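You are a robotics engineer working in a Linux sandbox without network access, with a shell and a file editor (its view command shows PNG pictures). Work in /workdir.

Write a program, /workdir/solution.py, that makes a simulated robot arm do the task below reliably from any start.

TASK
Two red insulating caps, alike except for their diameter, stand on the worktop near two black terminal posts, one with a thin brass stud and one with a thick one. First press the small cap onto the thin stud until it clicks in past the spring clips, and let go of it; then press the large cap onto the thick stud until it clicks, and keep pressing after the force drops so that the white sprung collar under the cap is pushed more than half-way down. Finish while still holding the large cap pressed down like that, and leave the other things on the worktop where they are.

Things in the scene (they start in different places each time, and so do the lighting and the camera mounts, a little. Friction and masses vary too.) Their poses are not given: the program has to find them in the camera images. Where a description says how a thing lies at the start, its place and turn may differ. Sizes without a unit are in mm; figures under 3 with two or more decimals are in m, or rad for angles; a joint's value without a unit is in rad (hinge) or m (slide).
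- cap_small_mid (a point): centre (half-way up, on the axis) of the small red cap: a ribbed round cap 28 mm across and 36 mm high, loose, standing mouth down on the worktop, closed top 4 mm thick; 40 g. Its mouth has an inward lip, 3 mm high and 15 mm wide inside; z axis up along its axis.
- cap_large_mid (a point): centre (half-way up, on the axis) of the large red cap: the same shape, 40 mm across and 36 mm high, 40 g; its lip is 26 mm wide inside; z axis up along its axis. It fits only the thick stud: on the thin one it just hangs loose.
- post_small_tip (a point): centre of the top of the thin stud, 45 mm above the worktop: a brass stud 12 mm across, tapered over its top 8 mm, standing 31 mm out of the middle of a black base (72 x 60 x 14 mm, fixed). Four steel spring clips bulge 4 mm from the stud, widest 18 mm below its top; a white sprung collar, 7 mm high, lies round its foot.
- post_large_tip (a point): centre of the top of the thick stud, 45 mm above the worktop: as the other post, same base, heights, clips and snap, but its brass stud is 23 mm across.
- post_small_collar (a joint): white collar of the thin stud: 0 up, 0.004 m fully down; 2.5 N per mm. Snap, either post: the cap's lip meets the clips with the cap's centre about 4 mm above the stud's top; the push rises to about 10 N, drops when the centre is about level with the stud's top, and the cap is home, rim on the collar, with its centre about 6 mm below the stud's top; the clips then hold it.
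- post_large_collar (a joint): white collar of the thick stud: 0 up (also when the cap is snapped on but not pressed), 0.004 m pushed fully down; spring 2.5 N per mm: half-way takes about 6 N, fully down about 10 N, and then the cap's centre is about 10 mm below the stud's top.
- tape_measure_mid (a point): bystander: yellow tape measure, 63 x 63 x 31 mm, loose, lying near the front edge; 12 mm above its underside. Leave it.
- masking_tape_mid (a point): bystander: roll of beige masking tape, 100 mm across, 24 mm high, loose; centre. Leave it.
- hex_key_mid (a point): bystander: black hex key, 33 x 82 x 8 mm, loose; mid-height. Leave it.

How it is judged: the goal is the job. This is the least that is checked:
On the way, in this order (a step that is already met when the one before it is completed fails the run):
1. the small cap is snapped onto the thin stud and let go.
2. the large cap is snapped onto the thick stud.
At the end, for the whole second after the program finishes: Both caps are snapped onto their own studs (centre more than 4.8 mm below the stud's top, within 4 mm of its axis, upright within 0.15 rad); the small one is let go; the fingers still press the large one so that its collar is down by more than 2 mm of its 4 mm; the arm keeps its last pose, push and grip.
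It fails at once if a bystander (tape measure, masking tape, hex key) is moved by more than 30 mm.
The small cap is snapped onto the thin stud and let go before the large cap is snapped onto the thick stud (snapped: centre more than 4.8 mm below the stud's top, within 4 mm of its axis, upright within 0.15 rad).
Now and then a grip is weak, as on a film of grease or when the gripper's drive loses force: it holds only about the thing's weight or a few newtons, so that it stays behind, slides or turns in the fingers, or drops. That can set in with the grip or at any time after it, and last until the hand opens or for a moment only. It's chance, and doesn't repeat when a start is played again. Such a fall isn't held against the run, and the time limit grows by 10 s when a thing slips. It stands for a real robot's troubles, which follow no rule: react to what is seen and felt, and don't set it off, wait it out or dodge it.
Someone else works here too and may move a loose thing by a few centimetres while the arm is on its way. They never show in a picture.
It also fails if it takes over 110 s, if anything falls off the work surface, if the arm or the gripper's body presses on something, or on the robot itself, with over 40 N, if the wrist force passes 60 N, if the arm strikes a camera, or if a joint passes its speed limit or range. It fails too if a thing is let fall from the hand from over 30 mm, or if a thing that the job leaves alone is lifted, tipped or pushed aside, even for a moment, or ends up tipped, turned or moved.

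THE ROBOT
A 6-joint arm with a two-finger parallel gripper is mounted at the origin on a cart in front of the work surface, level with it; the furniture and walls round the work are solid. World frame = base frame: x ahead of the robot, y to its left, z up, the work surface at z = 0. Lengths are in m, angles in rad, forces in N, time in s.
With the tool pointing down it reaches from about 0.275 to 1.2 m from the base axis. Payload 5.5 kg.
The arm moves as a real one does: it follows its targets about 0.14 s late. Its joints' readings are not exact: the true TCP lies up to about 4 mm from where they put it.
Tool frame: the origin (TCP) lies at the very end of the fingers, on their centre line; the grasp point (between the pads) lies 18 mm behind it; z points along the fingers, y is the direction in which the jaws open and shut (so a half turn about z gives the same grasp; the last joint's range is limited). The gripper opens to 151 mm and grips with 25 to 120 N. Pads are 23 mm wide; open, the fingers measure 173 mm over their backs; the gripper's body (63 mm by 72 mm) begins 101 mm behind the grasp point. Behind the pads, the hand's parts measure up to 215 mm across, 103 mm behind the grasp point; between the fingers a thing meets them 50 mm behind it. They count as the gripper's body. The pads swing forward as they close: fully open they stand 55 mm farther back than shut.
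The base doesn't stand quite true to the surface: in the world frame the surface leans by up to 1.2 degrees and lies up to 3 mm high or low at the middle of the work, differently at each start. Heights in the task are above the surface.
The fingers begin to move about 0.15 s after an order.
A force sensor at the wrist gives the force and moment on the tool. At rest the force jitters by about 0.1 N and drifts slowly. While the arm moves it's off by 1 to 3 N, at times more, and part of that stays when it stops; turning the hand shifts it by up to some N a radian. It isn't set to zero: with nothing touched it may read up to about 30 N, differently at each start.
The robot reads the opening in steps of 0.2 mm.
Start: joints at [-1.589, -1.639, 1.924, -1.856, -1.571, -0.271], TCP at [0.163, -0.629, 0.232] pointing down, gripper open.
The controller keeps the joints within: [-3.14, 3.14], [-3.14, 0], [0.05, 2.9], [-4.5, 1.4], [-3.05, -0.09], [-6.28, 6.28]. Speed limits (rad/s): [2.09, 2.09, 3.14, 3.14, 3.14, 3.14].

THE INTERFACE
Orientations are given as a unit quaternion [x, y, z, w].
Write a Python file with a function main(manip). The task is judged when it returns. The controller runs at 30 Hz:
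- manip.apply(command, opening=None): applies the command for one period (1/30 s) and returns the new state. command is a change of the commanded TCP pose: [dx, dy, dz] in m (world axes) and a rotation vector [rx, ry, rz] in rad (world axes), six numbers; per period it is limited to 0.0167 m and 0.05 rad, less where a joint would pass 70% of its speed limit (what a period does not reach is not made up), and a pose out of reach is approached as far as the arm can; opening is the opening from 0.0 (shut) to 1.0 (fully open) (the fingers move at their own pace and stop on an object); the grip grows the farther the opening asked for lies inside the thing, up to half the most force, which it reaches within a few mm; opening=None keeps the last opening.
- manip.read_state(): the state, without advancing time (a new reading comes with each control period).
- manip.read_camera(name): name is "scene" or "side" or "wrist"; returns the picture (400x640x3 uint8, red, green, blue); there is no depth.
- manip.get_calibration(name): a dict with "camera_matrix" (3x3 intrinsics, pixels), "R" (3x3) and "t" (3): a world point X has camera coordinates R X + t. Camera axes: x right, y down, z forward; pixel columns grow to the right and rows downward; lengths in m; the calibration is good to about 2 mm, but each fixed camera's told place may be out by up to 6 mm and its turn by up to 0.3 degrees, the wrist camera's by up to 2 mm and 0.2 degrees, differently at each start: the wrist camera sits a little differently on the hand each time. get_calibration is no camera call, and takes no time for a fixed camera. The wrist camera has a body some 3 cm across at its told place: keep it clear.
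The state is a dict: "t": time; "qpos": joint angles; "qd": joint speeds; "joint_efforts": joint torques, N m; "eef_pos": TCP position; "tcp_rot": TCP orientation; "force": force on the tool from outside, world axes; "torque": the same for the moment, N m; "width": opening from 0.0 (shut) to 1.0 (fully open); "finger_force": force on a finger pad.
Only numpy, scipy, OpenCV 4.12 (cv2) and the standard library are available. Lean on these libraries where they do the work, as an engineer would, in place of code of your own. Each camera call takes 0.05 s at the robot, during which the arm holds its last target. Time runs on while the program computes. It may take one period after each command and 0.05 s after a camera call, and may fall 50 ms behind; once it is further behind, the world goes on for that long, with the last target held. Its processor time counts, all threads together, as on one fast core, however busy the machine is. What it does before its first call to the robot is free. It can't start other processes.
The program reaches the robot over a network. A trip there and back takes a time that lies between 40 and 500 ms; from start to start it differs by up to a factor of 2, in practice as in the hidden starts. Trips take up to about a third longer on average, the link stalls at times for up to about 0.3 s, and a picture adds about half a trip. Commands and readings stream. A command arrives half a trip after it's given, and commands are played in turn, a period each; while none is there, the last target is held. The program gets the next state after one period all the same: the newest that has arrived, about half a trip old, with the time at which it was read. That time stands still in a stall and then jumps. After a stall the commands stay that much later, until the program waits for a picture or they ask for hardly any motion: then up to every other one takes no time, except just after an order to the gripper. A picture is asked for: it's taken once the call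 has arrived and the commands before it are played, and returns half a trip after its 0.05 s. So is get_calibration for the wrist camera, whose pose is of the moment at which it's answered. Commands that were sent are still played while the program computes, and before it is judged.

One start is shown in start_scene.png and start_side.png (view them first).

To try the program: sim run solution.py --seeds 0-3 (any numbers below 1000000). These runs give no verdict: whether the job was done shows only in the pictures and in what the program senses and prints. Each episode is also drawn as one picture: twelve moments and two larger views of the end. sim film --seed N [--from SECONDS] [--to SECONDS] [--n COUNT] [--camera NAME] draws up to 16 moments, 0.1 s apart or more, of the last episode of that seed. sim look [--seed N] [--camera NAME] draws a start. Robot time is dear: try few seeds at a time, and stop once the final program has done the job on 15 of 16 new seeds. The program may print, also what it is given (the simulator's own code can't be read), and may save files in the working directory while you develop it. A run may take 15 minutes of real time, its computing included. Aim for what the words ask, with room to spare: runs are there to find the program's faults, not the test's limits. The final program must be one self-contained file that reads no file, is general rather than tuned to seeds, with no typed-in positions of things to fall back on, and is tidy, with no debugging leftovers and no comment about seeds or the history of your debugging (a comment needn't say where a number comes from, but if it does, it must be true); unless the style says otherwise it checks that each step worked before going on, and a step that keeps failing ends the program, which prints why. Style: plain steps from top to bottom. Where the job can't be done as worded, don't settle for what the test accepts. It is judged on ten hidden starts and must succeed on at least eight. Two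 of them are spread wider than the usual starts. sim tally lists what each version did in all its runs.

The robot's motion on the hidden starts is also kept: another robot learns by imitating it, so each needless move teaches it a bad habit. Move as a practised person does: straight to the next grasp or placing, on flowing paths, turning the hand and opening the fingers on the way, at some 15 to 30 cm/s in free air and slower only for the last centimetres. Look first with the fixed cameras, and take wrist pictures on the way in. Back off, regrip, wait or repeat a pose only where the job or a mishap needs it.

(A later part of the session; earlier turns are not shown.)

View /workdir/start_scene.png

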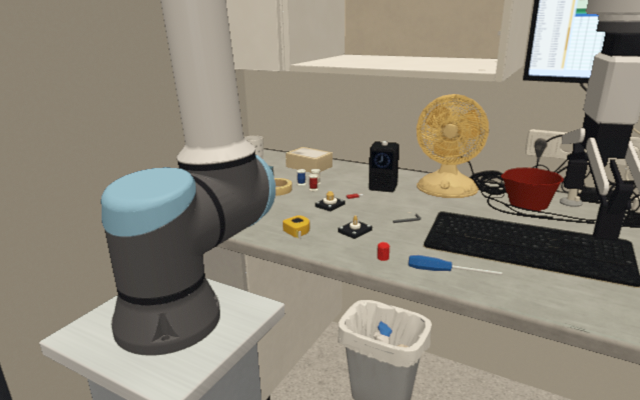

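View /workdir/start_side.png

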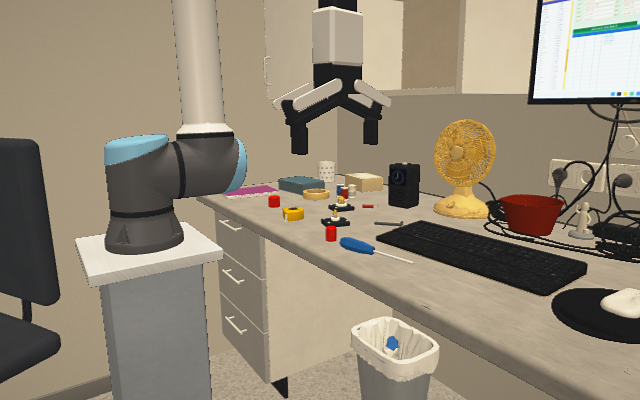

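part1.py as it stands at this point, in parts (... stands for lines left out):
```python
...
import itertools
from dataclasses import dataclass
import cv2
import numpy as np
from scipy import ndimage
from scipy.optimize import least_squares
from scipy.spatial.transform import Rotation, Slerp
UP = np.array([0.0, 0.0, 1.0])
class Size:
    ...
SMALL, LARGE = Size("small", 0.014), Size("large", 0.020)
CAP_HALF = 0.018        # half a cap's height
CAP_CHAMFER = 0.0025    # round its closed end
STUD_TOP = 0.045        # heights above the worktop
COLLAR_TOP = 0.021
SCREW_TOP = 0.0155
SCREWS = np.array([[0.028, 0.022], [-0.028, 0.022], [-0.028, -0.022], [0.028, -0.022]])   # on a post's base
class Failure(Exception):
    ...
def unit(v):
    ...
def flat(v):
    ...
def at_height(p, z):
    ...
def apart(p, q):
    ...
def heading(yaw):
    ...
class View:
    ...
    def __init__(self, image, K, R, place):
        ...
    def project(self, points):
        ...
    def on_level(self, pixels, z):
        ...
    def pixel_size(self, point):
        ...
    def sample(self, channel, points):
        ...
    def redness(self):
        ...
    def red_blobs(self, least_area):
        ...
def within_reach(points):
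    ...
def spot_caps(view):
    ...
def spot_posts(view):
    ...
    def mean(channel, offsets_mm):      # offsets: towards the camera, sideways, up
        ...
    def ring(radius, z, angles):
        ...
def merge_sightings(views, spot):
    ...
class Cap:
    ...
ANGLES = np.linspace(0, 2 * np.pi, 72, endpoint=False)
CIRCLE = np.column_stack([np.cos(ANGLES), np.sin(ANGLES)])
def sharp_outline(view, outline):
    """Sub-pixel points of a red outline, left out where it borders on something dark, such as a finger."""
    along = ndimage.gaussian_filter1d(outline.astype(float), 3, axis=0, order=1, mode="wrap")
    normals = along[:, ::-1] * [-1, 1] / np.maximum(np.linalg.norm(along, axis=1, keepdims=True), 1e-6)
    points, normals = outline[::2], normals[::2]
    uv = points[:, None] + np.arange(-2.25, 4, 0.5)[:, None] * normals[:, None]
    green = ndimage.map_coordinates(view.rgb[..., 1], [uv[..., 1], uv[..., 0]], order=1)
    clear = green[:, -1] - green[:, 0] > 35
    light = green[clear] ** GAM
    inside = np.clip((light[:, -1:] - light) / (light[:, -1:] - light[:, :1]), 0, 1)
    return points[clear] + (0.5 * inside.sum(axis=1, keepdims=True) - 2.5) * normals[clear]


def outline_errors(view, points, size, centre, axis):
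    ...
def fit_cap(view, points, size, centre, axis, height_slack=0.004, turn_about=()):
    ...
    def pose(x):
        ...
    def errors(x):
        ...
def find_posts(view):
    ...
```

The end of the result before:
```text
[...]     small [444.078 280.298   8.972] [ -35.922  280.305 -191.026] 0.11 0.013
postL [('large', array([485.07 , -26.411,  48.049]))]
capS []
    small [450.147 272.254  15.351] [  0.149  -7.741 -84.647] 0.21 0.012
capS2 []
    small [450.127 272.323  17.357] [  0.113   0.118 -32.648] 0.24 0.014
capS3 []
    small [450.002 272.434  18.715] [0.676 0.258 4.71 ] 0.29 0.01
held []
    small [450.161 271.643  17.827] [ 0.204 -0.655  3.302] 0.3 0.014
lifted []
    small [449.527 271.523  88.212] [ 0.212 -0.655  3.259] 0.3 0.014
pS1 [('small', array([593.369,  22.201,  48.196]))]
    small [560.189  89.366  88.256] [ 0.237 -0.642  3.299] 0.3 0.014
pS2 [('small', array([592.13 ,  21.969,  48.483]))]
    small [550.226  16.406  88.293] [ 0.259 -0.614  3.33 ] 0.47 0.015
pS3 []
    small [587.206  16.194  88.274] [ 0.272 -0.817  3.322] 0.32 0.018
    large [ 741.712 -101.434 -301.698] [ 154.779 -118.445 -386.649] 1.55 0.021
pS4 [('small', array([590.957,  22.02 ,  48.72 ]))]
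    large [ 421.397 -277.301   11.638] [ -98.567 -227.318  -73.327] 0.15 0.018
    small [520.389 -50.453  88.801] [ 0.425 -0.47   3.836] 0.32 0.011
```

```bash
cd /workdir; sed -i '/^GAM=/d; s/green\[clear\] \*\* GAM/green[clear] ** 2.2     # edges blur evenly only in linear light/' part1.py
cat > part2.py <<'E'

def shows_mouth(view, size, cap):
    """Whether the end taken for the closed one is shaded unevenly, as the open one is."""
    across = unit(np.cross(cap.axis, [1, 0, 0]))
    circle = CIRCLE[::3] @ np.array([across, np.cross(cap.axis, across)])
    disc = np.vstack([cap.centre + CAP_HALF * cap.axis + share * size.radius * circle for share in (0.15, 0.3, 0.45, 0.6)])
    shade = view.sample(view.rgb[..., 0], disc)
    return np.percentile(shade, 5) < 0.8 * np.percentile(shade, 80)


def find_cap(view, size, guess):
    """The cap of this size in a wrist picture, however it lies, or None."""
    outlines = [sharp_outline(view, outline) for outline in view.red_blobs(250)]
    outlines = [(view.on_level(points.mean(axis=0), guess[2]), points) for points in outlines if len(points) >= 30]
    for centre, points in sorted(outlines, key=lambda outline: apart(outline[0], guess)):
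        cap = fit_cap(view, points, size, centre, UP, 0.01)
        if cap.misfit > 0.45:
            lying = [fit_cap(view, points, size, centre, heading(yaw), 0.01, UP) for yaw in ANGLES[::9]]
            cap = min(lying + [cap], key=lambda fit: fit.misfit)
        if cap.misfit > 0.45:
            cap = fit_cap(view, points, size, at_height(cap.centre, guess[2]), cap.axis, 0.01, np.eye(3))
        if cap.misfit < 0.6 and 0 < cap.centre[2] < 0.075:
            if cap.axis[2] > 0.7 and shows_mouth(view, size, cap):
                cap = fit_cap(view, points, size, cap.centre, -cap.axis, 0.01)
            return cap
    return None


def find_held_cap(view, size, expected, jaw_axis):
    """The cap between the fingers, which may have slid or turned there, or None."""
    for outline in view.red_blobs(600):
        points = sharp_outline(view, outline)
        if np.linalg.norm(outline.mean(axis=0) - view.project(expected.centre)) < 45 and len(points) >= 15:
            cap = fit_cap(view, points, size, expected.centre, expected.axis, 0.002)
            turned = fit_cap(view, points, size, expected.centre, expected.axis, 0.002, jaw_axis)
            return turned if turned.misfit < 0.6 * cap.misfit else cap
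    return None


def clear_yaw(view, size, cap, yaw, fingertip):
    """The yaw nearest to the given one at which the fingers come down on bare worktop."""
    hand_row = int(view.project(fingertip)[1])
    worktop = np.median(view.rgb[:hand_row:4, ::4], axis=(0, 1))
    contrast = np.log((view.rgb + 10) / (worktop + 10))
    busy = (np.abs(contrast).max(axis=2) > 0.3).astype(np.float32)
    busy[hand_row:] *= np.where(np.ptp(contrast[hand_row:], axis=2) > 0.6, 1, 0.1)     # grey there is the hand itself
    footprint = np.array(list(itertools.product(
        np.linspace(-0.016, 0.016, 5), np.outer([-1, 1], size.radius + np.linspace(0.008, 0.028, 5)).ravel(), [0.0])))
    busy[view.redness() > 0.55 * view.rgb[..., 0] + 5] = 0

    def cost(turn):
        points = cap.centre + Rotation.from_euler("z", yaw + turn).apply(footprint)
        return view.sample(busy, points).mean() + 0.06 * abs(turn)

    return yaw + min(np.radians(np.arange(-90, 91, 10)), key=cost)


# ---------------------------------------------------------------- the arm

PERIOD = 1 / 30
FULL_OPENING = 0.151
PAD_HALF = 0.0115
FAST, SLOW, TURN_RATE = 0.28, 0.07, 1.0
INNER_RADIUS = 0.36     # long moves keep this far from the base's axis


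def pointing_down(yaw):
    """The hand upright, with its camera on the side that the yaw points to."""
    return Rotation.from_euler("xz", [np.pi, yaw])


def wrapped(angle):
    return (angle + np.pi) % (2 * np.pi) - np.pi


class Arm:
    """Keeps the commanded pose (pos, rot) and the newest state."""

    def __init__(self, manip):
        self.manip = manip
        told = manip.get_calibration("wrist")
        self.state = manip.read_state()
        self.pos, self.rot = self.measured()
        self.opening = FULL_OPENING
        self.wrist_K = told["camera_matrix"]
        self.wrist_R = told["R"] @ self.rot.as_matrix()
        self.wrist_place = self.rot.inv().apply(-told["R"].T @ told["t"] - self.pos)

    def measured(self):
        return np.array(self.state["eef_pos"]), Rotation.from_quat(self.state["tcp_rot"])

    def width(self):
        return self.state["width"] * FULL_OPENING

    def jaw_axis(self):
        return self.rot.apply([0, 1, 0])

    def yaw(self):
        return np.arctan2(self.jaw_axis()[0], -self.jaw_axis()[1])

    def step(self, pos=None, rot=None):
        """One period towards the given pose."""
        shift = np.zeros(3) if pos is None else np.clip(pos - self.pos, -0.0096, 0.0096)
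        turn = Rotation.identity() if rot is None else rot * self.rot.inv()
        self.state = self.manip.apply(np.append(shift, turn.as_rotvec()), self.opening / FULL_OPENING)
        self.pos, self.rot = self.pos + shift, turn * self.rot

    def wait_for(self, condition, seconds):
        for _ in range(round(seconds / PERIOD)):
            if condition():
                break
            self.step()
        return condition()

    def glide(self, legs, abort=lambda: False):
        """One flowing move through legs of (position, orientation, speed); False if it was aborted."""
        times, places, rots = [0.0], [self.pos], [self.rot]
        for pos, rot, speed in legs:
            turning = (rot * rots[-1].inv()).magnitude() / TURN_RATE
            times.append(times[-1] + max(np.linalg.norm(pos - places[-1]) / speed, turning, 1e-3))
            places.append(pos)
            rots.append(rot)
        window = np.hanning(13)[1:-1] / np.hanning(13).sum()    # rounds the corners, the start and the stop
        clock = np.clip(np.arange(2 - len(window), times[-1] / PERIOD + len(window)) * PERIOD, 0, times[-1])
        path = np.column_stack([np.convolve(np.interp(clock, times, axis), window, "valid") for axis in np.transpose(places)])
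        turns = Slerp(times, Rotation.concatenate(rots))(np.clip(np.convolve(clock, window, "valid"), 0, times[-1]))
        for pos, rot in zip(path, turns):
            self.step(pos, rot)
            if abort():
                return False
        return True

    def travel(self, goal, rot, clear_height, abort=lambda: False):
        """Rise to the clear height, if below it, and fly to the goal, turning on the way."""
        start = at_height(self.pos, max(self.pos[2], clear_height))
        legs = [(start, self.rot, 0.2)]
        turn = Slerp([0, 1], Rotation.concatenate([self.rot, rot]))
        inner = min(INNER_RADIUS, np.hypot(*start[:2]), np.hypot(*goal[:2]))
        for share in np.linspace(0.1, 1, 10):
            pos = start + share * (goal - start)
            pos[:2] *= max(inner / np.hypot(*pos[:2]), 1)
            legs.append((pos, turn(share), FAST))
        return self.glide(legs, abort)

    def fixed_views(self):
        views = []
        for name in ("side", "scene"):
            told = self.manip.get_calibration(name)
            views.append(View(self.manip.read_camera(name), told["camera_matrix"], told["R"], -told["R"].T @ told["t"]))
        return views

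    def wrist_view(self):
        for _ in range(5):      # the arm runs late on its targets
            self.step()
        image = self.manip.read_camera("wrist")
        self.state = self.manip.read_state()
        pos, rot = self.measured()
        return View(image, self.wrist_K, self.wrist_R @ rot.inv().as_matrix(), pos + rot.apply(self.wrist_place))


# ---------------------------------------------------------------- the steps

TRIES = 4
CLEAR_HEIGHT = 0.085    # of the TCP: fingers and a held cap pass over a capped post
GRIP_DEPTH = 0.006      # of the TCP past the cap's centre
FINGER_GAP = 0.011      # on each side of the cap before the grip
PRESSED_LEVEL = -0.010  # of the cap's centre from the stud's top, with the collar fully down
FIRM_PUSH = 17.0        # more than the clips or the collar can give
LEAD = 0.0018           # the target leads the hand by no more, which bounds the push however late the readings are


class Job:
    """What is known so far: the latest place of each cap's centre and of each stud's top, by size."""

    def __init__(self):
        self.caps, self.posts = {}, {}
        self.free_spot = {}     # where each cap first stood
        self.in_hand = None     # the held cap in the tool frame

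    def note_held(self, arm, cap):
        self.in_hand = Cap(arm.rot.inv().apply(cap.centre - arm.pos), arm.rot.inv().apply(cap.axis), cap.misfit)

    def held(self, arm):
        return Cap(arm.pos + arm.rot.apply(self.in_hand.centre), arm.rot.apply(self.in_hand.axis), self.in_hand.misfit)


def survey(arm):
    """Rough places, by size, of the caps and of the posts that the fixed cameras can see."""
    views = arm.fixed_views()
    seen = merge_sightings(views, spot_caps)[:2]
    seen = sorted((cap for cap in seen if cap[0] > 0.72 * seen[0][0]), key=lambda cap: cap[2])
    sizes = [LARGE] if len(seen) == 1 and seen[0][2] > SMALL.radius + LARGE.radius else [SMALL, LARGE]
    caps = {size: cap[1] for size, cap in zip(sizes, seen)}
    seen = sorted(merge_sightings(views, spot_posts)[:2], key=lambda post: post[2])
    posts = {SMALL: seen[0][1], LARGE: seen[-1][1]} if seen else {}
    return caps, posts


def come_up_to(arm, target, height, short, behind, most_bearing, abort=lambda: False):
    """Fly towards a target and stop short of it, the hand turned just enough for its camera to see it."""
    way = flat(target - arm.pos)
    course = np.arctan2(way[1], way[0]) if np.linalg.norm(way) > 0.09 else arm.yaw()
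    yaw = course + np.clip(wrapped(arm.yaw() - course), -most_bearing, most_bearing)
    goal = at_height(target - short * heading(course) - behind * heading(yaw), height)
    goal[:2] *= max(0.3 / np.hypot(*goal[:2]), 1)
    return arm.travel(goal, pointing_down(yaw), CLEAR_HEIGHT, abort)


def sight_cap(arm, job, size):
    """Go to the cap and find it exactly; if it is not where it was thought, look again from higher up."""
    arm.opening = 2 * (size.radius + FINGER_GAP)
    middle = at_height(np.mean(list(job.posts.values()), axis=0), CAP_HALF)
    for attempt in range(TRIES):
        guess = job.caps.get(size, middle)
        if size in job.caps:
            come_up_to(arm, guess, max(CLEAR_HEIGHT, guess[2] + 0.05), 0.02, 0.016, 1.4)
            view = arm.wrist_view()
            cap = find_cap(view, size, guess)
            if cap:
                job.caps[size] = cap.centre
                job.free_spot.setdefault(size, cap.centre)
                return cap, view
        print(f"searching for the {size.name} cap")
        come_up_to(arm, middle if attempt % 2 else guess, 0.22, 0.0, 0.04, np.pi)
        cap = find_cap(arm.wrist_view(), size, guess)
        job.caps[size] = cap.centre if cap else survey(arm)[0].get(size, guess)
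    raise Failure(f"the {size.name} cap cannot be found")


def has_lost(arm, size):
    return arm.width() < 2 * size.radius - 0.007


def release(arm, size):
    arm.opening = 2 * (size.radius + FINGER_GAP)
    if not arm.wait_for(lambda: arm.width() > 2 * size.radius + 0.003, 3):
        raise Failure("the fingers do not open")


def grip(arm, job, size, cap, rot, depth=GRIP_DEPTH):
    """Come in along the fingers and close them on the cap; False, with the fingers open, if that fails."""
    along = rot.apply(UP)
    goal = cap.centre + depth * along
    legs = [(goal, rot, SLOW)]
    if np.linalg.norm(goal - arm.pos) > 0.04:
        legs = [(goal - 0.04 * along, rot, 0.18), (goal - 0.015 * along, rot, 0.1)] + legs
    rest = arm.state["force"][2]

    def bumped():
        return arm.state["force"][2] - rest > 15

    if not arm.glide(legs, bumped):
        back = arm.measured()[0] - 0.01 * along
        for _ in range(6):
            arm.step(back)
        return False
    # Shut gently: the pads swing forward, and would ram the cap against what it stands on.
    for opening in np.linspace(2 * size.radius + 0.010, 2 * size.radius - 0.010, 9):
        arm.opening = opening
        arm.step()
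    arm.wait_for(lambda: arm.state["finger_force"] > 30 or has_lost(arm, size), 1.0)
    if has_lost(arm, size) or arm.state["finger_force"] < 20 or arm.width() > 2 * size.radius + 0.004:
        release(arm, size)
        return False
    job.note_held(arm, cap)
    return True


def push_down(arm, rest, force, lowest):
    """Creep down, giving way sideways, until the push reaches the force (True) or the TCP the lowest height."""
    start = arm.pos
    for _ in range(round(10 / PERIOD)):
        push, height = arm.state["force"] - rest, arm.state["eef_pos"][2]
        if push[2] > force or height < lowest:
            return push[2] > force
        sideways = np.sign(push[:2]) * np.clip(np.abs(push[:2]) - 2.5, 0, 10)
        xy = np.clip(arm.pos[:2] + 0.0002 * PERIOD * sideways, start[:2] - 0.004, start[:2] + 0.004)
        arm.step(at_height(xy, min(arm.pos[2], max(arm.pos[2] - 0.012 * PERIOD, height - LEAD))))
    return False


def wrist_has_room(tcp, rot):
    """Whether a leaning hand keeps the wrist off both the arm's base and the back of the desk."""
    wrist = tcp - 0.4 * rot.apply(UP)
    return np.hypot(*wrist[:2]) > min(0.34, np.hypot(*tcp[:2]) - 0.01) and wrist[0] < max(0.66, tcp[0] + 0.01)


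def grip_fallen(arm, job, size, cap):
    """Grip a cap that does not stand mouth down, the hand leaning towards its closed end if there is room."""
    top_side = unit(flat(cap.axis) if cap.axis[2] > -0.95 else np.cross(UP, cap.centre) * np.sign(cap.centre[1]))
    yaw = arm.yaw() + wrapped(2 * (np.arctan2(top_side[1], top_side[0]) - arm.yaw())) / 2
    for lean in np.minimum(np.radians([45, 35, 0]), np.arccos(np.clip(cap.axis[2], -1, 1))):
        rot = Rotation.from_rotvec(lean * np.cross(UP, top_side)) * pointing_down(yaw)
        under_hand = cap.centre + 0.08 * np.sin(lean) * top_side
        if wrist_has_room(cap.centre, rot) and all(apart(under_hand, post) > 0.06 for post in job.posts.values()):
            break
    depth = min(GRIP_DEPTH, (size.radius - 0.004 - PAD_HALF * np.sin(lean)) / np.cos(lean))
    arm.travel(cap.centre - 0.04 * rot.apply(UP) + 0.03 * UP, rot, CLEAR_HEIGHT)
    return grip(arm, job, size, cap, rot, depth)


def stand_up(arm, job, size):
    """Set the held cap down on its free spot: mouth down if the hand can lean so far, else ready for a next grip."""
    axis, spot = job.held(arm).axis, job.free_spot[size]
    upright = job.in_hand.axis[2] < -0.5
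    if upright:
        level = Rotation.align_vectors(UP, axis)[0]
    else:
        lying = unit(np.cross(arm.jaw_axis(), UP))
        level = min((Rotation.align_vectors(sign * lying, axis)[0] for sign in (1, -1)),
                    key=lambda turn: (turn * arm.rot).apply(UP)[2])
        spot = spot + (size.radius - CAP_HALF) * UP
    for yaw in sorted(wrapped(ANGLES), key=abs):
        rot = Rotation.from_euler("z", yaw) * level * arm.rot
        next_hand = Rotation.align_vectors(-UP - rot.apply(job.in_hand.axis), UP)[0]
        if wrist_has_room(spot, rot) and wrist_has_room(0.9 * spot, next_hand):
            break
    goal = spot - rot.apply(job.in_hand.centre)
    legs = [(at_height(arm.pos, CLEAR_HEIGHT + 0.01), arm.rot, 0.2), (at_height(goal, CLEAR_HEIGHT + 0.01), rot, FAST),
            (goal + 0.02 * UP, rot, 0.15), (goal + 0.005 * UP, rot, SLOW)]
    if arm.glide(legs, lambda: has_lost(arm, size)):
        arm.wait_for(lambda: np.linalg.norm(arm.measured()[0] - arm.pos) < 0.0002, 1)
        push_down(arm, arm.state["force"], 5, goal[2] - 0.005)
    job.caps[size] = at_height(arm.measured()[0], CAP_HALF)
    release(arm, size)


def pick_up(arm, job, size):
    """Find the cap and grip it from above, first standing it up if it has fallen over."""
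    for _ in range(2 * TRIES):
        cap, view = sight_cap(arm, job, size)
        if cap.axis[2] > 0.94:
            yaw = clear_yaw(view, size, cap, arm.yaw(), arm.pos + arm.rot.apply([PAD_HALF + 0.004, 0, 0]))
            if grip(arm, job, size, cap, pointing_down(yaw)):
                return
            print(f"no firm grip on the {size.name} cap")
            continue
        again = find_cap(arm.wrist_view(), size, cap.centre)
        if again and apart(again.centre, cap.centre) < 0.002:       # it has stopped rolling
            print(f"standing the {size.name} cap up")
            if grip_fallen(arm, job, size, again):
                stand_up(arm, job, size)
    raise Failure(f"the {size.name} cap cannot be gripped")


def carry_to_post(arm, job, size):
    """Bring the cap up to its post and measure both in one picture; False if the cap is lost on the way."""
    other = LARGE if size is SMALL else SMALL
    height = CLEAR_HEIGHT
    for _ in range(2 * TRIES):
        guess = job.posts[size]
        cap = None
        if come_up_to(arm, guess, height, 0.06, 0.0, 0.95, lambda: has_lost(arm, size)):
            view = arm.wrist_view()
            cap = find_held_cap(view, size, job.held(arm), arm.jaw_axis())
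        if cap is None or has_lost(arm, size):
            job.caps[size] = at_height(arm.measured()[0], CAP_HALF)
            return False
        job.note_held(arm, cap)
        found = dict(find_posts(view))
        if size in found and height == CLEAR_HEIGHT:
            job.posts.update(found)
            return True
        print(f"searching for the {size.name} cap's post")
        if size in found:
            height = CLEAR_HEIGHT
        elif other in found and apart(found[other], guess) < 0.04 < apart(job.posts[other], guess):
            job.posts[size], height = job.posts[other], CLEAR_HEIGHT        # the two were mixed up
        elif height == CLEAR_HEIGHT:
            height = 0.22
        else:
            job.posts[size] = max(survey(arm)[1].values(), key=lambda post: apart(post, job.posts[other]), default=guess)
            height = CLEAR_HEIGHT
        job.posts.update(found)
    raise Failure(f"the {size.name} cap's post cannot be found")


def press_on(arm, job, size):
    """Put the held cap over its stud and press it fully home, gripping it anew if it slides in the fingers."""
    post = job.posts[size]
    rest = arm.state["force"]
    rot = Rotation.align_vectors(UP, job.held(arm).axis)[0] * arm.rot
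    level = post - rot.apply(job.in_hand.centre)        # the TCP with the cap's centre on the stud's top
    legs = [(level + 0.034 * UP, rot, 0.16), (level + 0.02 * UP, rot, 0.05), (level + 0.003 * UP, rot, 0.025)]
    if not arm.glide(legs, lambda: arm.state["force"][2] - rest[2] > FIRM_PUSH):
        arm.step(arm.measured()[0])
    job.caps[size] = post
    for _ in range(TRIES):
        firm = push_down(arm, rest, FIRM_PUSH, level[2] + PRESSED_LEVEL - 0.005)
        cap = find_held_cap(arm.wrist_view(), size, job.held(arm), arm.jaw_axis())
        print("DBG press", firm, cap and (cap.centre - post) * 1000, cap and (cap.axis, cap.misfit), (arm.measured()[0] - level) * 1000, arm.state["force"] - rest)
        home = cap and cap.centre[2] - post[2] < PRESSED_LEVEL / 2 and apart(cap.centre, post) < 0.006
        if firm and home and arm.state["force"][2] - rest[2] > 10:
            return True
        print(f"the {size.name} cap is not pressed home")
        release(arm, size)
        cap = find_cap(arm.wrist_view(), size, post)
        if cap is None or apart(cap.centre, post) > 0.008 or cap.axis[2] < 0.9:
            return False
        rest = arm.state["force"]
        if not grip(arm, job, size, Cap(at_height(post, cap.centre[2]), UP, cap.misfit), pointing_down(arm.yaw())):
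            return False
        level = post - arm.rot.apply(job.in_hand.centre)
    raise Failure(f"the {size.name} cap does not snap onto its stud")


def mount_cap(arm, job, size):
    """Take a cap from wherever it is to pressed home on its stud, still held."""
    for _ in range(TRIES):
        pick_up(arm, job, size)
        print("DBG picked", arm.state["t"], job.in_hand, job.caps[size], job.posts[size], arm.yaw())
        if not carry_to_post(arm, job, size):
            print(f"the {size.name} cap slipped out of the fingers")
        elif job.held(arm).axis[2] < 0.85:
            print(f"the {size.name} cap has turned in the fingers")
            stand_up(arm, job, size)
        elif print("DBG carried", job.in_hand, job.posts[size], arm.yaw()) or press_on(arm, job, size):
            return
    raise Failure(f"the {size.name} cap keeps getting away")


def main(manip):
    arm, job = Arm(manip), Job()
    try:
        job.caps, job.posts = survey(arm)
        print("DBG survey", job.caps.values(), job.posts.values())
        if not job.posts:
            raise Failure("the fixed cameras show no post")
        mount_cap(arm, job, SMALL)
        release(arm, SMALL)
        mount_cap(arm, job, LARGE)
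        print("both caps are on; holding the large one down")
    except Failure as failure:
        print(f"stopped: {failure}")
E
cat part1.py part2.py > solution.py
cat > rec.py <<'E'

import pickle as _pk, time as _tm
class _Rec:
    def __init__(s,m): s.m=m;s.log=[];s.pics=[];s.cal={};s.p=np.array(m.read_state()['eef_pos'])
    def apply(s,c,o=None):
        st=s.m.apply(c,o);s.p=s.p+c[:3];s.log.append((s.p,o,st));return st
    def read_state(s): return s.m.read_state()
    def read_camera(s,n):
        im=s.m.read_camera(n);s.pics.append((n,im,s.m.read_state(),len(s.log)));return im
    def get_calibration(s,n):
        c=s.m.get_calibration(n);s.cal[n]=(c,s.m.read_state());return c
_main=main
def main(m):
    np.set_printoptions(precision=4,suppress=True,linewidth=200)
    r=_Rec(m)
    try: _main(r)
    finally:
        print('END',r.read_state()['t'],r.read_state()['force'])
        name='d/r_%d.pkl'%(abs(r.cal['wrist'][0]['t'][0])*1e9%1e6);print(name)
        _pk.dump((r.log,r.pics,r.cal),open(name,'wb'))
E
cat > dev.sh <<'E'
cat solution.py $2 rec.py > dev.py; sim run dev.py --seeds $1
E
sh dev.sh 0-1; python3 -c "import matplotlib"
```

```text
seed 0: stopped at 17.48 s: the arm or the gripper's body pressed on something with over 40 N (arm wrist2 on wall_cabinet_c1) (17.48 s, 0.23 s of it while the program computed)
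  peaks (forces smoothed over 0.04 s; joint_speed as a share of its limit): {'wrist_N': 26.27, 'joint_speed': 0.4}
  printed:
    DBG survey dict_values([array([0.4541, 0.2856, 0.018 ]), array([ 0.4214, -0.2701,  0.018 ])]) dict_values([array([0.596 , 0.0275, 0.045 ]), array([ 0.4852, -0.0246,  0.045 ])])
    DBG picked 6.5833 Cap(centre=array([ 0.   ,  0.   , -0.006]), axis=array([ 0.,  0., -1.]), misfit=np.float64(0.25308151984442623)) [0.4521 0.2733 0.0229] [0.596  0.0275 0.045 ] -0.13767203366506625
    DBG carried Cap(centre=array([-0.0011,  0.0003, -0.0041]), axis=array([-0.,  0., -1.]), misfit=np.float64(0.2988542352724651)) [0.5934 0.0219 0.0483] -0.13767203366506628
    DBG press True [-1.6878  1.7438 -4.0767] (array([0., 0., 1.]), np.float64(0.7786984506173503)) [-0.0076 -0.2575 -2.5515] [-10.0578   0.5656  24.6133]
    the small cap is not pressed home
    searching for the small cap
seed 1: ran (37.07 s, 1.04 s of it while the program computed)
  peaks (forces smoothed over 0.04 s; joint_speed as a share of its limit): {'wrist_N': 20.93, 'joint_speed': 0.29}
  printed:
    DBG survey dict_values([array([ 0.4   , -0.2408,  0.018 ]), array([0.4622, 0.2784, 0.018 ])]) dict_values([array([ 0.591, -0.   ,  0.045]), array([0.4489, 0.0029, 0.045 ])])
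    DBG picked 5.0333 Cap(centre=array([ 0.   , -0.   , -0.006]), axis=array([ 0.,  0., -1.]), misfit=np.float64(0.32863690468408424)) [ 0.3965 -0.2406  0.0155] [ 0.591 -0.     0.045] -0.37778805333157073
    the small cap slipped out of the fingers
    DBG picked 8.525 Cap(centre=array([-0.   ,  0.   , -0.006]), axis=array([ 0.,  0., -1.]), misfit=np.float64(0.28913953367431844)) [ 0.3967 -0.2397  0.0147] [ 0.591 -0.     0.045] -0.3220397729358185
    the small cap slipped out of the fingers
    DBG picked 12.1083 Cap(centre=array([ 0.   ,  0.   , -0.006]), axis=array([ 0.,  0., -1.]), misfit=np.float64(0.2800123068146789)) [ 0.3965 -0.2389  0.0145] [ 0.591 -0.     0.045] -0.26754727518085986
    DBG carried Cap(centre=array([-0.0003, -0.001 , -0.0056]), axis=array([ 0.,  0., -1.]), misfit=np.float64(0.26397605377801664)) [0.5913 0.0035 0.043 ] -0.06263729158011841
    DBG press True [-0.8311 -2.3799 -4.4295] (array([0., 0., 1.]), np.float64(0.6712904875900257)) [-0.7986 -0.2176 -6.4653] [-3.44   -3.3465 -0.108 ]
    the small cap is not pressed home
    searching for the small cap
    searching for the small cap
    searching for the small cap
    searching for the small cap
    stopped: the small cap cannot be found
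    END 35.5833 [ 1.7271 -6.2762 -3.326 ]
    d/r_846056.pkl
seed 0 drawn, picture: /workdir/pics/film_4_0.png
seed 1 drawn, picture: /workdir/pics/film_4_1.png
2 run
Traceback (most recent call last):
  File "<string>", line 1, in <module>
    import matplotlib
ModuleNotFoundError: No module named 'matplotlib'
```

```bash
cd /workdir; ls d; cat > sh.py <<'E'
import sys,pickle,cv2,numpy as np
np.set_printoptions(precision=2,suppress=True,linewidth=200)
log,pics,cal=pickle.load(open(sys.argv[1],'rb'))
a=[]
for i,(n,im,s,_) in enumerate(pics):
    if n=='wrist':
        im=im[:330,110:570,::-1].copy();cv2.putText(im,'%d t=%.1f'%(i,s['t']),(5,20),0,.7,(0,255,0),2);a.append(im)
a=a[:20]
while len(a)%4:a.append(a[0]*0)
cv2.imwrite('m.png',np.vstack([np.hstack(a[i:i+4]) for i in range(0,len(a),4)]))
for t0,t1 in zip(sys.argv[2::2],sys.argv[3::2]):
  for p,o,s in log[::2]:
    if float(t0)<s['t']<float(t1): print('%.2f'%s['t'],s['eef_pos']*1000,(p-s['eef_pos'])*1000,s['force'],'%.1f %.1f %.0f'%(o*151,s['width']*151,s['finger_force']))
E
python3 sh.py d/r_846056.pkl 4.5 6 8 9.4 15 19
```

View /workdir/m.png

View /workdir/pics/film_4_0.png

```text
p0_1799187848553.pkl
p1.pkl
r_846056.pkl
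4.56 [ 396.46 -240.51   14.22] [ 0.09 -0.09 -4.73] [ 2.21 -6.63 -3.4 ] 30.5 50.0 0
4.63 [ 396.44 -240.48   11.45] [ 0.11 -0.13 -1.96] [ 2.69 -6.45 -3.94] 25.5 50.0 0
4.67 [ 396.44 -240.49   10.58] [ 0.1  -0.12 -1.09] [ 1.86 -7.14 -4.12] 20.5 50.0 0
4.76 [ 396.47 -240.52    9.76] [ 0.07 -0.09 -0.27] [ 1.98 -6.75 -3.61] 18.0 50.0 0
4.83 [ 396.51 -240.56    9.57] [ 0.04 -0.05 -0.08] [ 1.88 -6.4  -3.7 ] 18.0 47.4 0
4.89 [ 396.53 -240.59    9.51] [ 0.02 -0.02 -0.03] [ 1.81 -6.39 -3.55] 18.0 37.0 0
4.96 [ 396.54 -240.62    9.5 ] [ 0.01  0.01 -0.02] [ 1.64 -6.42 -3.37] 18.0 28.7 0
5.03 [ 396.94 -241.1     9.99] [-0.4  0.5 -0.5] [ 1.7  -6.31  5.09] 18.0 25.2 60
5.09 [ 396.97 -241.13   10.01] [-0.42  0.52 -0.09] [ 1.22 -5.34  5.73] 18.0 25.2 60
5.17 [ 396.93 -241.14    9.98] [-0.39  0.53  2.58] [ 1.93 -7.33  2.07] 18.0 25.2 60
5.23 [ 396.92 -241.12    9.95] [-0.37  0.51  9.28] [ 2.24 -6.38 -3.38] 18.0 26.6 31
5.30 [ 396.6  -240.69    9.58] [-0.06  0.08 20.34] [ 1.7  -6.8  -3.27] 18.0 27.8 4
5.37 [ 396.57 -240.65    9.55] [-0.02  0.04 33.27] [ 1.86 -6.63 -3.41] 18.0 28.0 3
5.42 [ 396.49 -240.55    9.7 ] [ 0.1  -0.   46.41] [ 1.81 -6.63 -4.35] 18.0 28.0 3
5.48 [ 396.42 -240.46   10.98] [ 1.04  0.98 57.47] [ 1.7  -6.45 -4.68] 18.0 28.0 3
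5.54 [ 396.32 -240.34   14.13] [ 4.58  5.12 63.75] [ 2.55 -6.65 -4.49] 18.0 28.0 2
5.64 [ 396.3  -240.32   25.63] [11.74 13.94 57.46] [ 2.95 -6.12 -5.33] 18.0 28.0 2
5.71 [ 396.43 -240.47   36.84] [21.84 26.73 47.96] [ 0.87 -6.82 -6.12] 18.0 27.3 1
5.77 [ 396.65 -240.55   47.75] [27.24 33.86 37.22] [ 1.54 -6.12 -4.02] 50.0 18.3 0
5.81 [ 397.04 -240.31   55.59] [25.23 33.03 29.38] [ 0.62 -7.48 -3.63] 50.0 18.0 0
5.85 [ 397.92 -239.46   63.02] [18.48 30.04 21.96] [ 0.87 -7.43 -2.94] 50.0 18.0 0
5.95 [ 403.78 -232.72   76.75] [ 1.12 19.09  8.24] [-0.78 -8.05 -2.83] 50.0 18.0 0
8.06 [ 396.62 -239.64   15.78] [ 0.07 -0.07 -7.12] [ 0.9  -5.17 -3.8 ] 33.0 50.0 0
8.13 [ 396.59 -239.59   12.04] [ 0.1  -0.12 -3.38] [ 1.99 -6.39 -4.01] 28.0 50.0 0
8.21 [ 396.59 -239.59    9.96] [ 0.1  -0.12 -1.3 ] [ 1.72 -6.03 -4.48] 23.0 50.0 0
8.26 [ 396.6  -239.6     9.24] [ 0.09 -0.11 -0.58] [ 1.6  -6.58 -3.79] 18.0 50.0 0
8.33 [ 396.63 -239.64    8.82] [ 0.06 -0.07 -0.16] [ 1.65 -6.6  -3.52] 18.0 49.5 0
8.39 [ 396.66 -239.68    8.72] [ 0.03 -0.04 -0.06] [ 1.79 -6.68 -3.49] 18.0 40.9 0
8.45 [ 396.67 -239.69    8.68] [ 0.02 -0.02 -0.02] [ 1.83 -6.44 -3.61] 18.0 31.9 0
8.52 [ 396.77 -239.8     8.77] [-0.08  0.08 -0.11] [ 0.71 -4.87 10.27] 18.0 26.8 28
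8.56 [ 396.94 -240.02    8.97] [-0.25  0.31 -0.24] [ 1.25 -5.77  1.64] 18.0 26.4 33
8.64 [ 397.1  -240.21    9.17] [-0.41  0.5   0.82] [ 1.02 -5.1   5.81] 18.0 25.2 60
8.72 [ 397.07 -240.23    9.14] [-0.38  0.51  5.38] [ 1.85 -6.67  2.44] 18.0 25.2 60
8.77 [ 397.01 -240.14    9.06] [-0.32  0.43 14.27] [ 1.83 -6.62 -3.97] 18.0 26.8 24
8.83 [ 396.75 -239.8     8.76] [-0.06  0.09 26.65] [ 1.63 -6.62 -3.2 ] 18.0 28.0 3
8.93 [ 396.66 -239.69    8.83] [ 0.03 -0.02 39.83] [ 1.37 -6.52 -4.21] 18.0 28.0 2
9.00 [ 396.58 -239.59    9.89] [ 0.35  0.17 51.84] [ 1.59 -6.86 -4.89] 18.0 28.0 2
9.07 [ 396.46 -239.46   13.31] [ 2.25  2.24 59.73] [ 1.74 -6.53 -5.35] 18.0 28.0 2
9.12 [ 396.42 -239.4    19.09] [ 7.32  8.38 61.58] [ 1.33 -6.16 -4.5 ] 18.0 28.0 1
9.18 [ 396.47 -239.46   27.41] [15.95 19.14 56.75] [ 1.87 -6.02 -4.1 ] 18.0 28.0 1
9.26 [ 396.65 -239.64   40.63] [26.82 32.95 44.33] [ 2.42 -6.26 -3.41] 18.0 23.4 0
9.32 [ 397.05 -239.54   53.25] [32.18 40.02 31.74] [ 0.89 -7.27 -3.06] 50.0 18.0 0
9.39 [ 398.49 -238.13   65.09] [29.17 37.89 19.91] [-0.01 -7.92 -3.6 ] 50.0 18.0 0
15.06 [578.09 -14.92  76.08] [ 13.46  17.34 -16.18] [ 2.1  -5.28 -3.34] 18.0 25.2 60
15.12 [583.38  -8.18  73.73] [  8.16  10.6  -16.42] [ 2.02 -5.98 -4.21] 18.0 25.2 60
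15.18 [586.98  -3.56  71.43] [  4.57   5.98 -16.2 ] [ 2.25 -5.7  -4.87] 18.0 25.2 60
15.23 [589.07  -0.86  69.27] [  2.48   3.27 -15.8 ] [ 1.78 -5.24 -4.36] 18.0 25.2 60
15.32 [590.79   1.43  65.41] [  0.76   0.98 -13.61] [ 1.92 -5.23 -4.83] 18.0 25.2 60
15.39 [591.25   2.13  61.89] [  0.29   0.28 -11.75] [ 2.26 -6.41 -3.64] 18.0 25.2 60
15.46 [591.37   2.34  59.07] [  0.17   0.07 -10.6 ] [ 1.51 -6.18 -4.13] 18.0 25.2 60
15.52 [591.41   2.41  56.96] [  0.14   0.01 -10.16] [ 1.69 -5.73 -3.88] 18.0 25.2 60
15.53 [591.41   2.42  56.42] [  0.13  -0.   -11.28] [ 1.48 -5.91 -4.18] 18.0 25.2 60
15.66 [591.46   2.43  52.89] [ 0.08 -0.02 -9.4 ] [ 1.32 -5.83 -4.26] 18.0 25.2 60
15.70 [591.47   2.43  51.82] [ 0.07 -0.02 -9.79] [ 1.47 -6.77 -4.64] 18.0 25.2 60
15.78 [591.49   2.43  49.72] [ 0.06 -0.02 -8.72] [ 1.67 -6.14 -4.6 ] 18.0 25.2 60
15.86 [591.49   2.43  47.83] [ 0.05 -0.01 -7.34] [ 1.26 -6.26 -4.05] 18.0 25.2 60
15.93 [591.49   2.43  46.17] [ 0.05 -0.02 -5.81] [ 1.84 -6.13 -4.05] 18.0 25.2 60
15.98 [591.49   2.43  44.73] [ 0.06 -0.02 -4.37] [ 1.66 -6.45 -3.89] 18.0 25.2 60
16.02 [591.48   2.43  43.93] [ 0.06 -0.02 -3.57] [ 1.68 -6.38 -3.99] 18.0 25.2 60
16.08 [591.46   2.44  42.49] [ 0.08 -0.02 -2.13] [ 1.4  -6.83 -4.53] 18.0 25.2 60
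16.20 [591.43   2.44  40.87] [ 0.11 -0.03 -0.92] [ 1.27 -6.14 -4.16] 18.0 25.2 60
16.25 [591.43   2.44  40.57] [ 0.11 -0.03 -1.41] [ 1.6  -6.2  -4.22] 18.0 25.2 60
16.32 [591.46   2.44  40.38] [ 0.09 -0.03 -1.73] [ 1.79 -6.16 -3.89] 18.0 25.2 60
16.39 [591.47   2.44  40.33] [ 0.07 -0.02 -1.78] [ 1.63 -6.13 -3.96] 18.0 25.2 60
16.45 [591.48   2.43  40.3 ] [ 0.06 -0.02 -1.79] [ 1.71 -6.24 -3.93] 18.0 25.2 60
16.52 [591.53   2.42  40.02] [ 0.02 -0.01 -1.59] [ 1.49 -6.31 -4.13] 18.0 25.2 60
16.60 [591.52   2.43  39.37] [ 0.03 -0.01 -1.42] [ 1.59 -6.25 -4.18] 18.0 25.2 60
16.66 [591.48   2.43  38.91] [ 0.06 -0.02 -1.56] [ 1.55 -6.25 -4.13] 18.0 25.2 60
16.71 [591.46   2.44  38.67] [ 0.08 -0.02 -1.74] [ 1.61 -6.14 -4.17] 18.0 25.2 60
16.78 [591.47   2.43  38.5 ] [ 0.07 -0.02 -1.72] [ 1.41 -6.18 -3.92] 18.0 25.2 60
16.84 [591.5    2.43  38.33] [ 0.05 -0.01 -1.71] [ 1.69 -6.26 -4.03] 18.0 25.2 60
16.92 [591.5    2.43  37.87] [ 0.04 -0.01 -1.52] [ 1.56 -6.25 -3.42] 18.0 25.2 60
17.00 [591.43   2.43  37.28] [ 0.11 -0.02 -1.46] [ 0.72 -6.34 -2.8 ] 18.0 25.2 60
17.06 [591.41   2.41  36.99] [ 0.13  0.01 -1.7 ] [ 0.31 -6.8  -2.6 ] 18.0 25.2 60
17.12 [591.42   2.38  36.77] [ 0.13  0.03 -1.71] [ 0.16 -6.66 -2.32] 18.0 25.2 60
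17.19 [591.42   2.36  36.58] [ 0.12  0.05 -1.7 ] [-0.02 -6.65 -2.37] 18.0 25.2 60
17.24 [591.42   2.35  36.35] [ 0.12  0.06 -1.72] [-0.15 -7.07 -2.07] 18.0 25.2 60
17.32 [591.41   2.32  35.84] [ 0.13  0.09 -1.49] [-0.87 -7.37 -1.41] 18.0 25.2 61
17.38 [591.4    2.32  35.53] [ 0.14  0.1  -1.68] [-1.13 -7.01 -0.8 ] 18.0 25.2 61
17.44 [591.41   2.32  35.3 ] [ 0.13  0.1  -1.71] [-1.31 -7.08  0.25] 18.0 25.2 61
17.52 [591.43   2.31  35.06] [ 0.1   0.11 -1.68] [-1.28 -6.99  0.73] 18.0 25.2 61
17.60 [591.47   2.3   34.81] [ 0.06  0.12 -1.56] [-1.79 -7.05  1.7 ] 18.0 25.2 61
17.66 [591.5    2.28  34.57] [ 0.01  0.13 -1.69] [-2.12 -7.01  2.24] 18.0 25.2 61
17.71 [591.53   2.27  34.33] [-0.04  0.14 -1.73] [-1.89 -6.73  2.8 ] 18.0 25.2 61
17.75 [591.55   2.26  34.16] [-0.07  0.15 -1.67] [-2.19 -6.99  3.76] 18.0 25.2 61
17.86 [591.59   2.24  33.82] [-0.13  0.17 -1.68] [-2.26 -6.74  4.69] 18.0 25.2 61
17.91 [591.62   2.23  33.65] [-0.18  0.19 -1.74] [-2.59 -6.77  5.06] 18.0 25.2 61
17.94 [591.63   2.22  33.52] [-0.21  0.19 -1.67] [-2.68 -6.71  5.85] 18.0 25.2 61
18.05 [591.74   2.19  33.21] [-0.35  0.23 -1.61] [-3.78 -6.47  9.24] 18.0 25.2 62
18.12 [591.82   2.16  33.06] [-0.46  0.26 -1.73] [-4.25 -6.49 11.33] 18.0 25.2 62
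18.19 [591.91   2.13  32.92] [-0.61  0.29 -1.73] [-4.64 -6.4  13.53] 18.0 25.2 62
18.25 [591.98   2.1   32.81] [-0.68  0.32 -1.62] [-4.36 -6.56 13.61] 18.0 25.2 63
18.32 [591.99   2.08  32.66] [-0.69  0.34 -1.47] [-4.54 -6.62 13.66] 18.0 25.2 62
18.77 [590.74   2.2   30.88] [0.57 0.21 0.3 ] [-2.15 -9.48 -3.77] 50.0 25.2 60
18.83 [590.74   2.2   30.89] [0.56 0.21 0.3 ] [-2.35 -9.5  -3.94] 50.0 25.2 60
18.90 [590.74   2.2   30.88] [0.56 0.22 0.3 ] [-2.05 -9.43 -3.75] 50.0 25.2 60
18.98 [590.74   2.2   30.88] [0.57 0.21 0.31] [-2.05 -9.64 -3.96] 50.0 25.2 60
```

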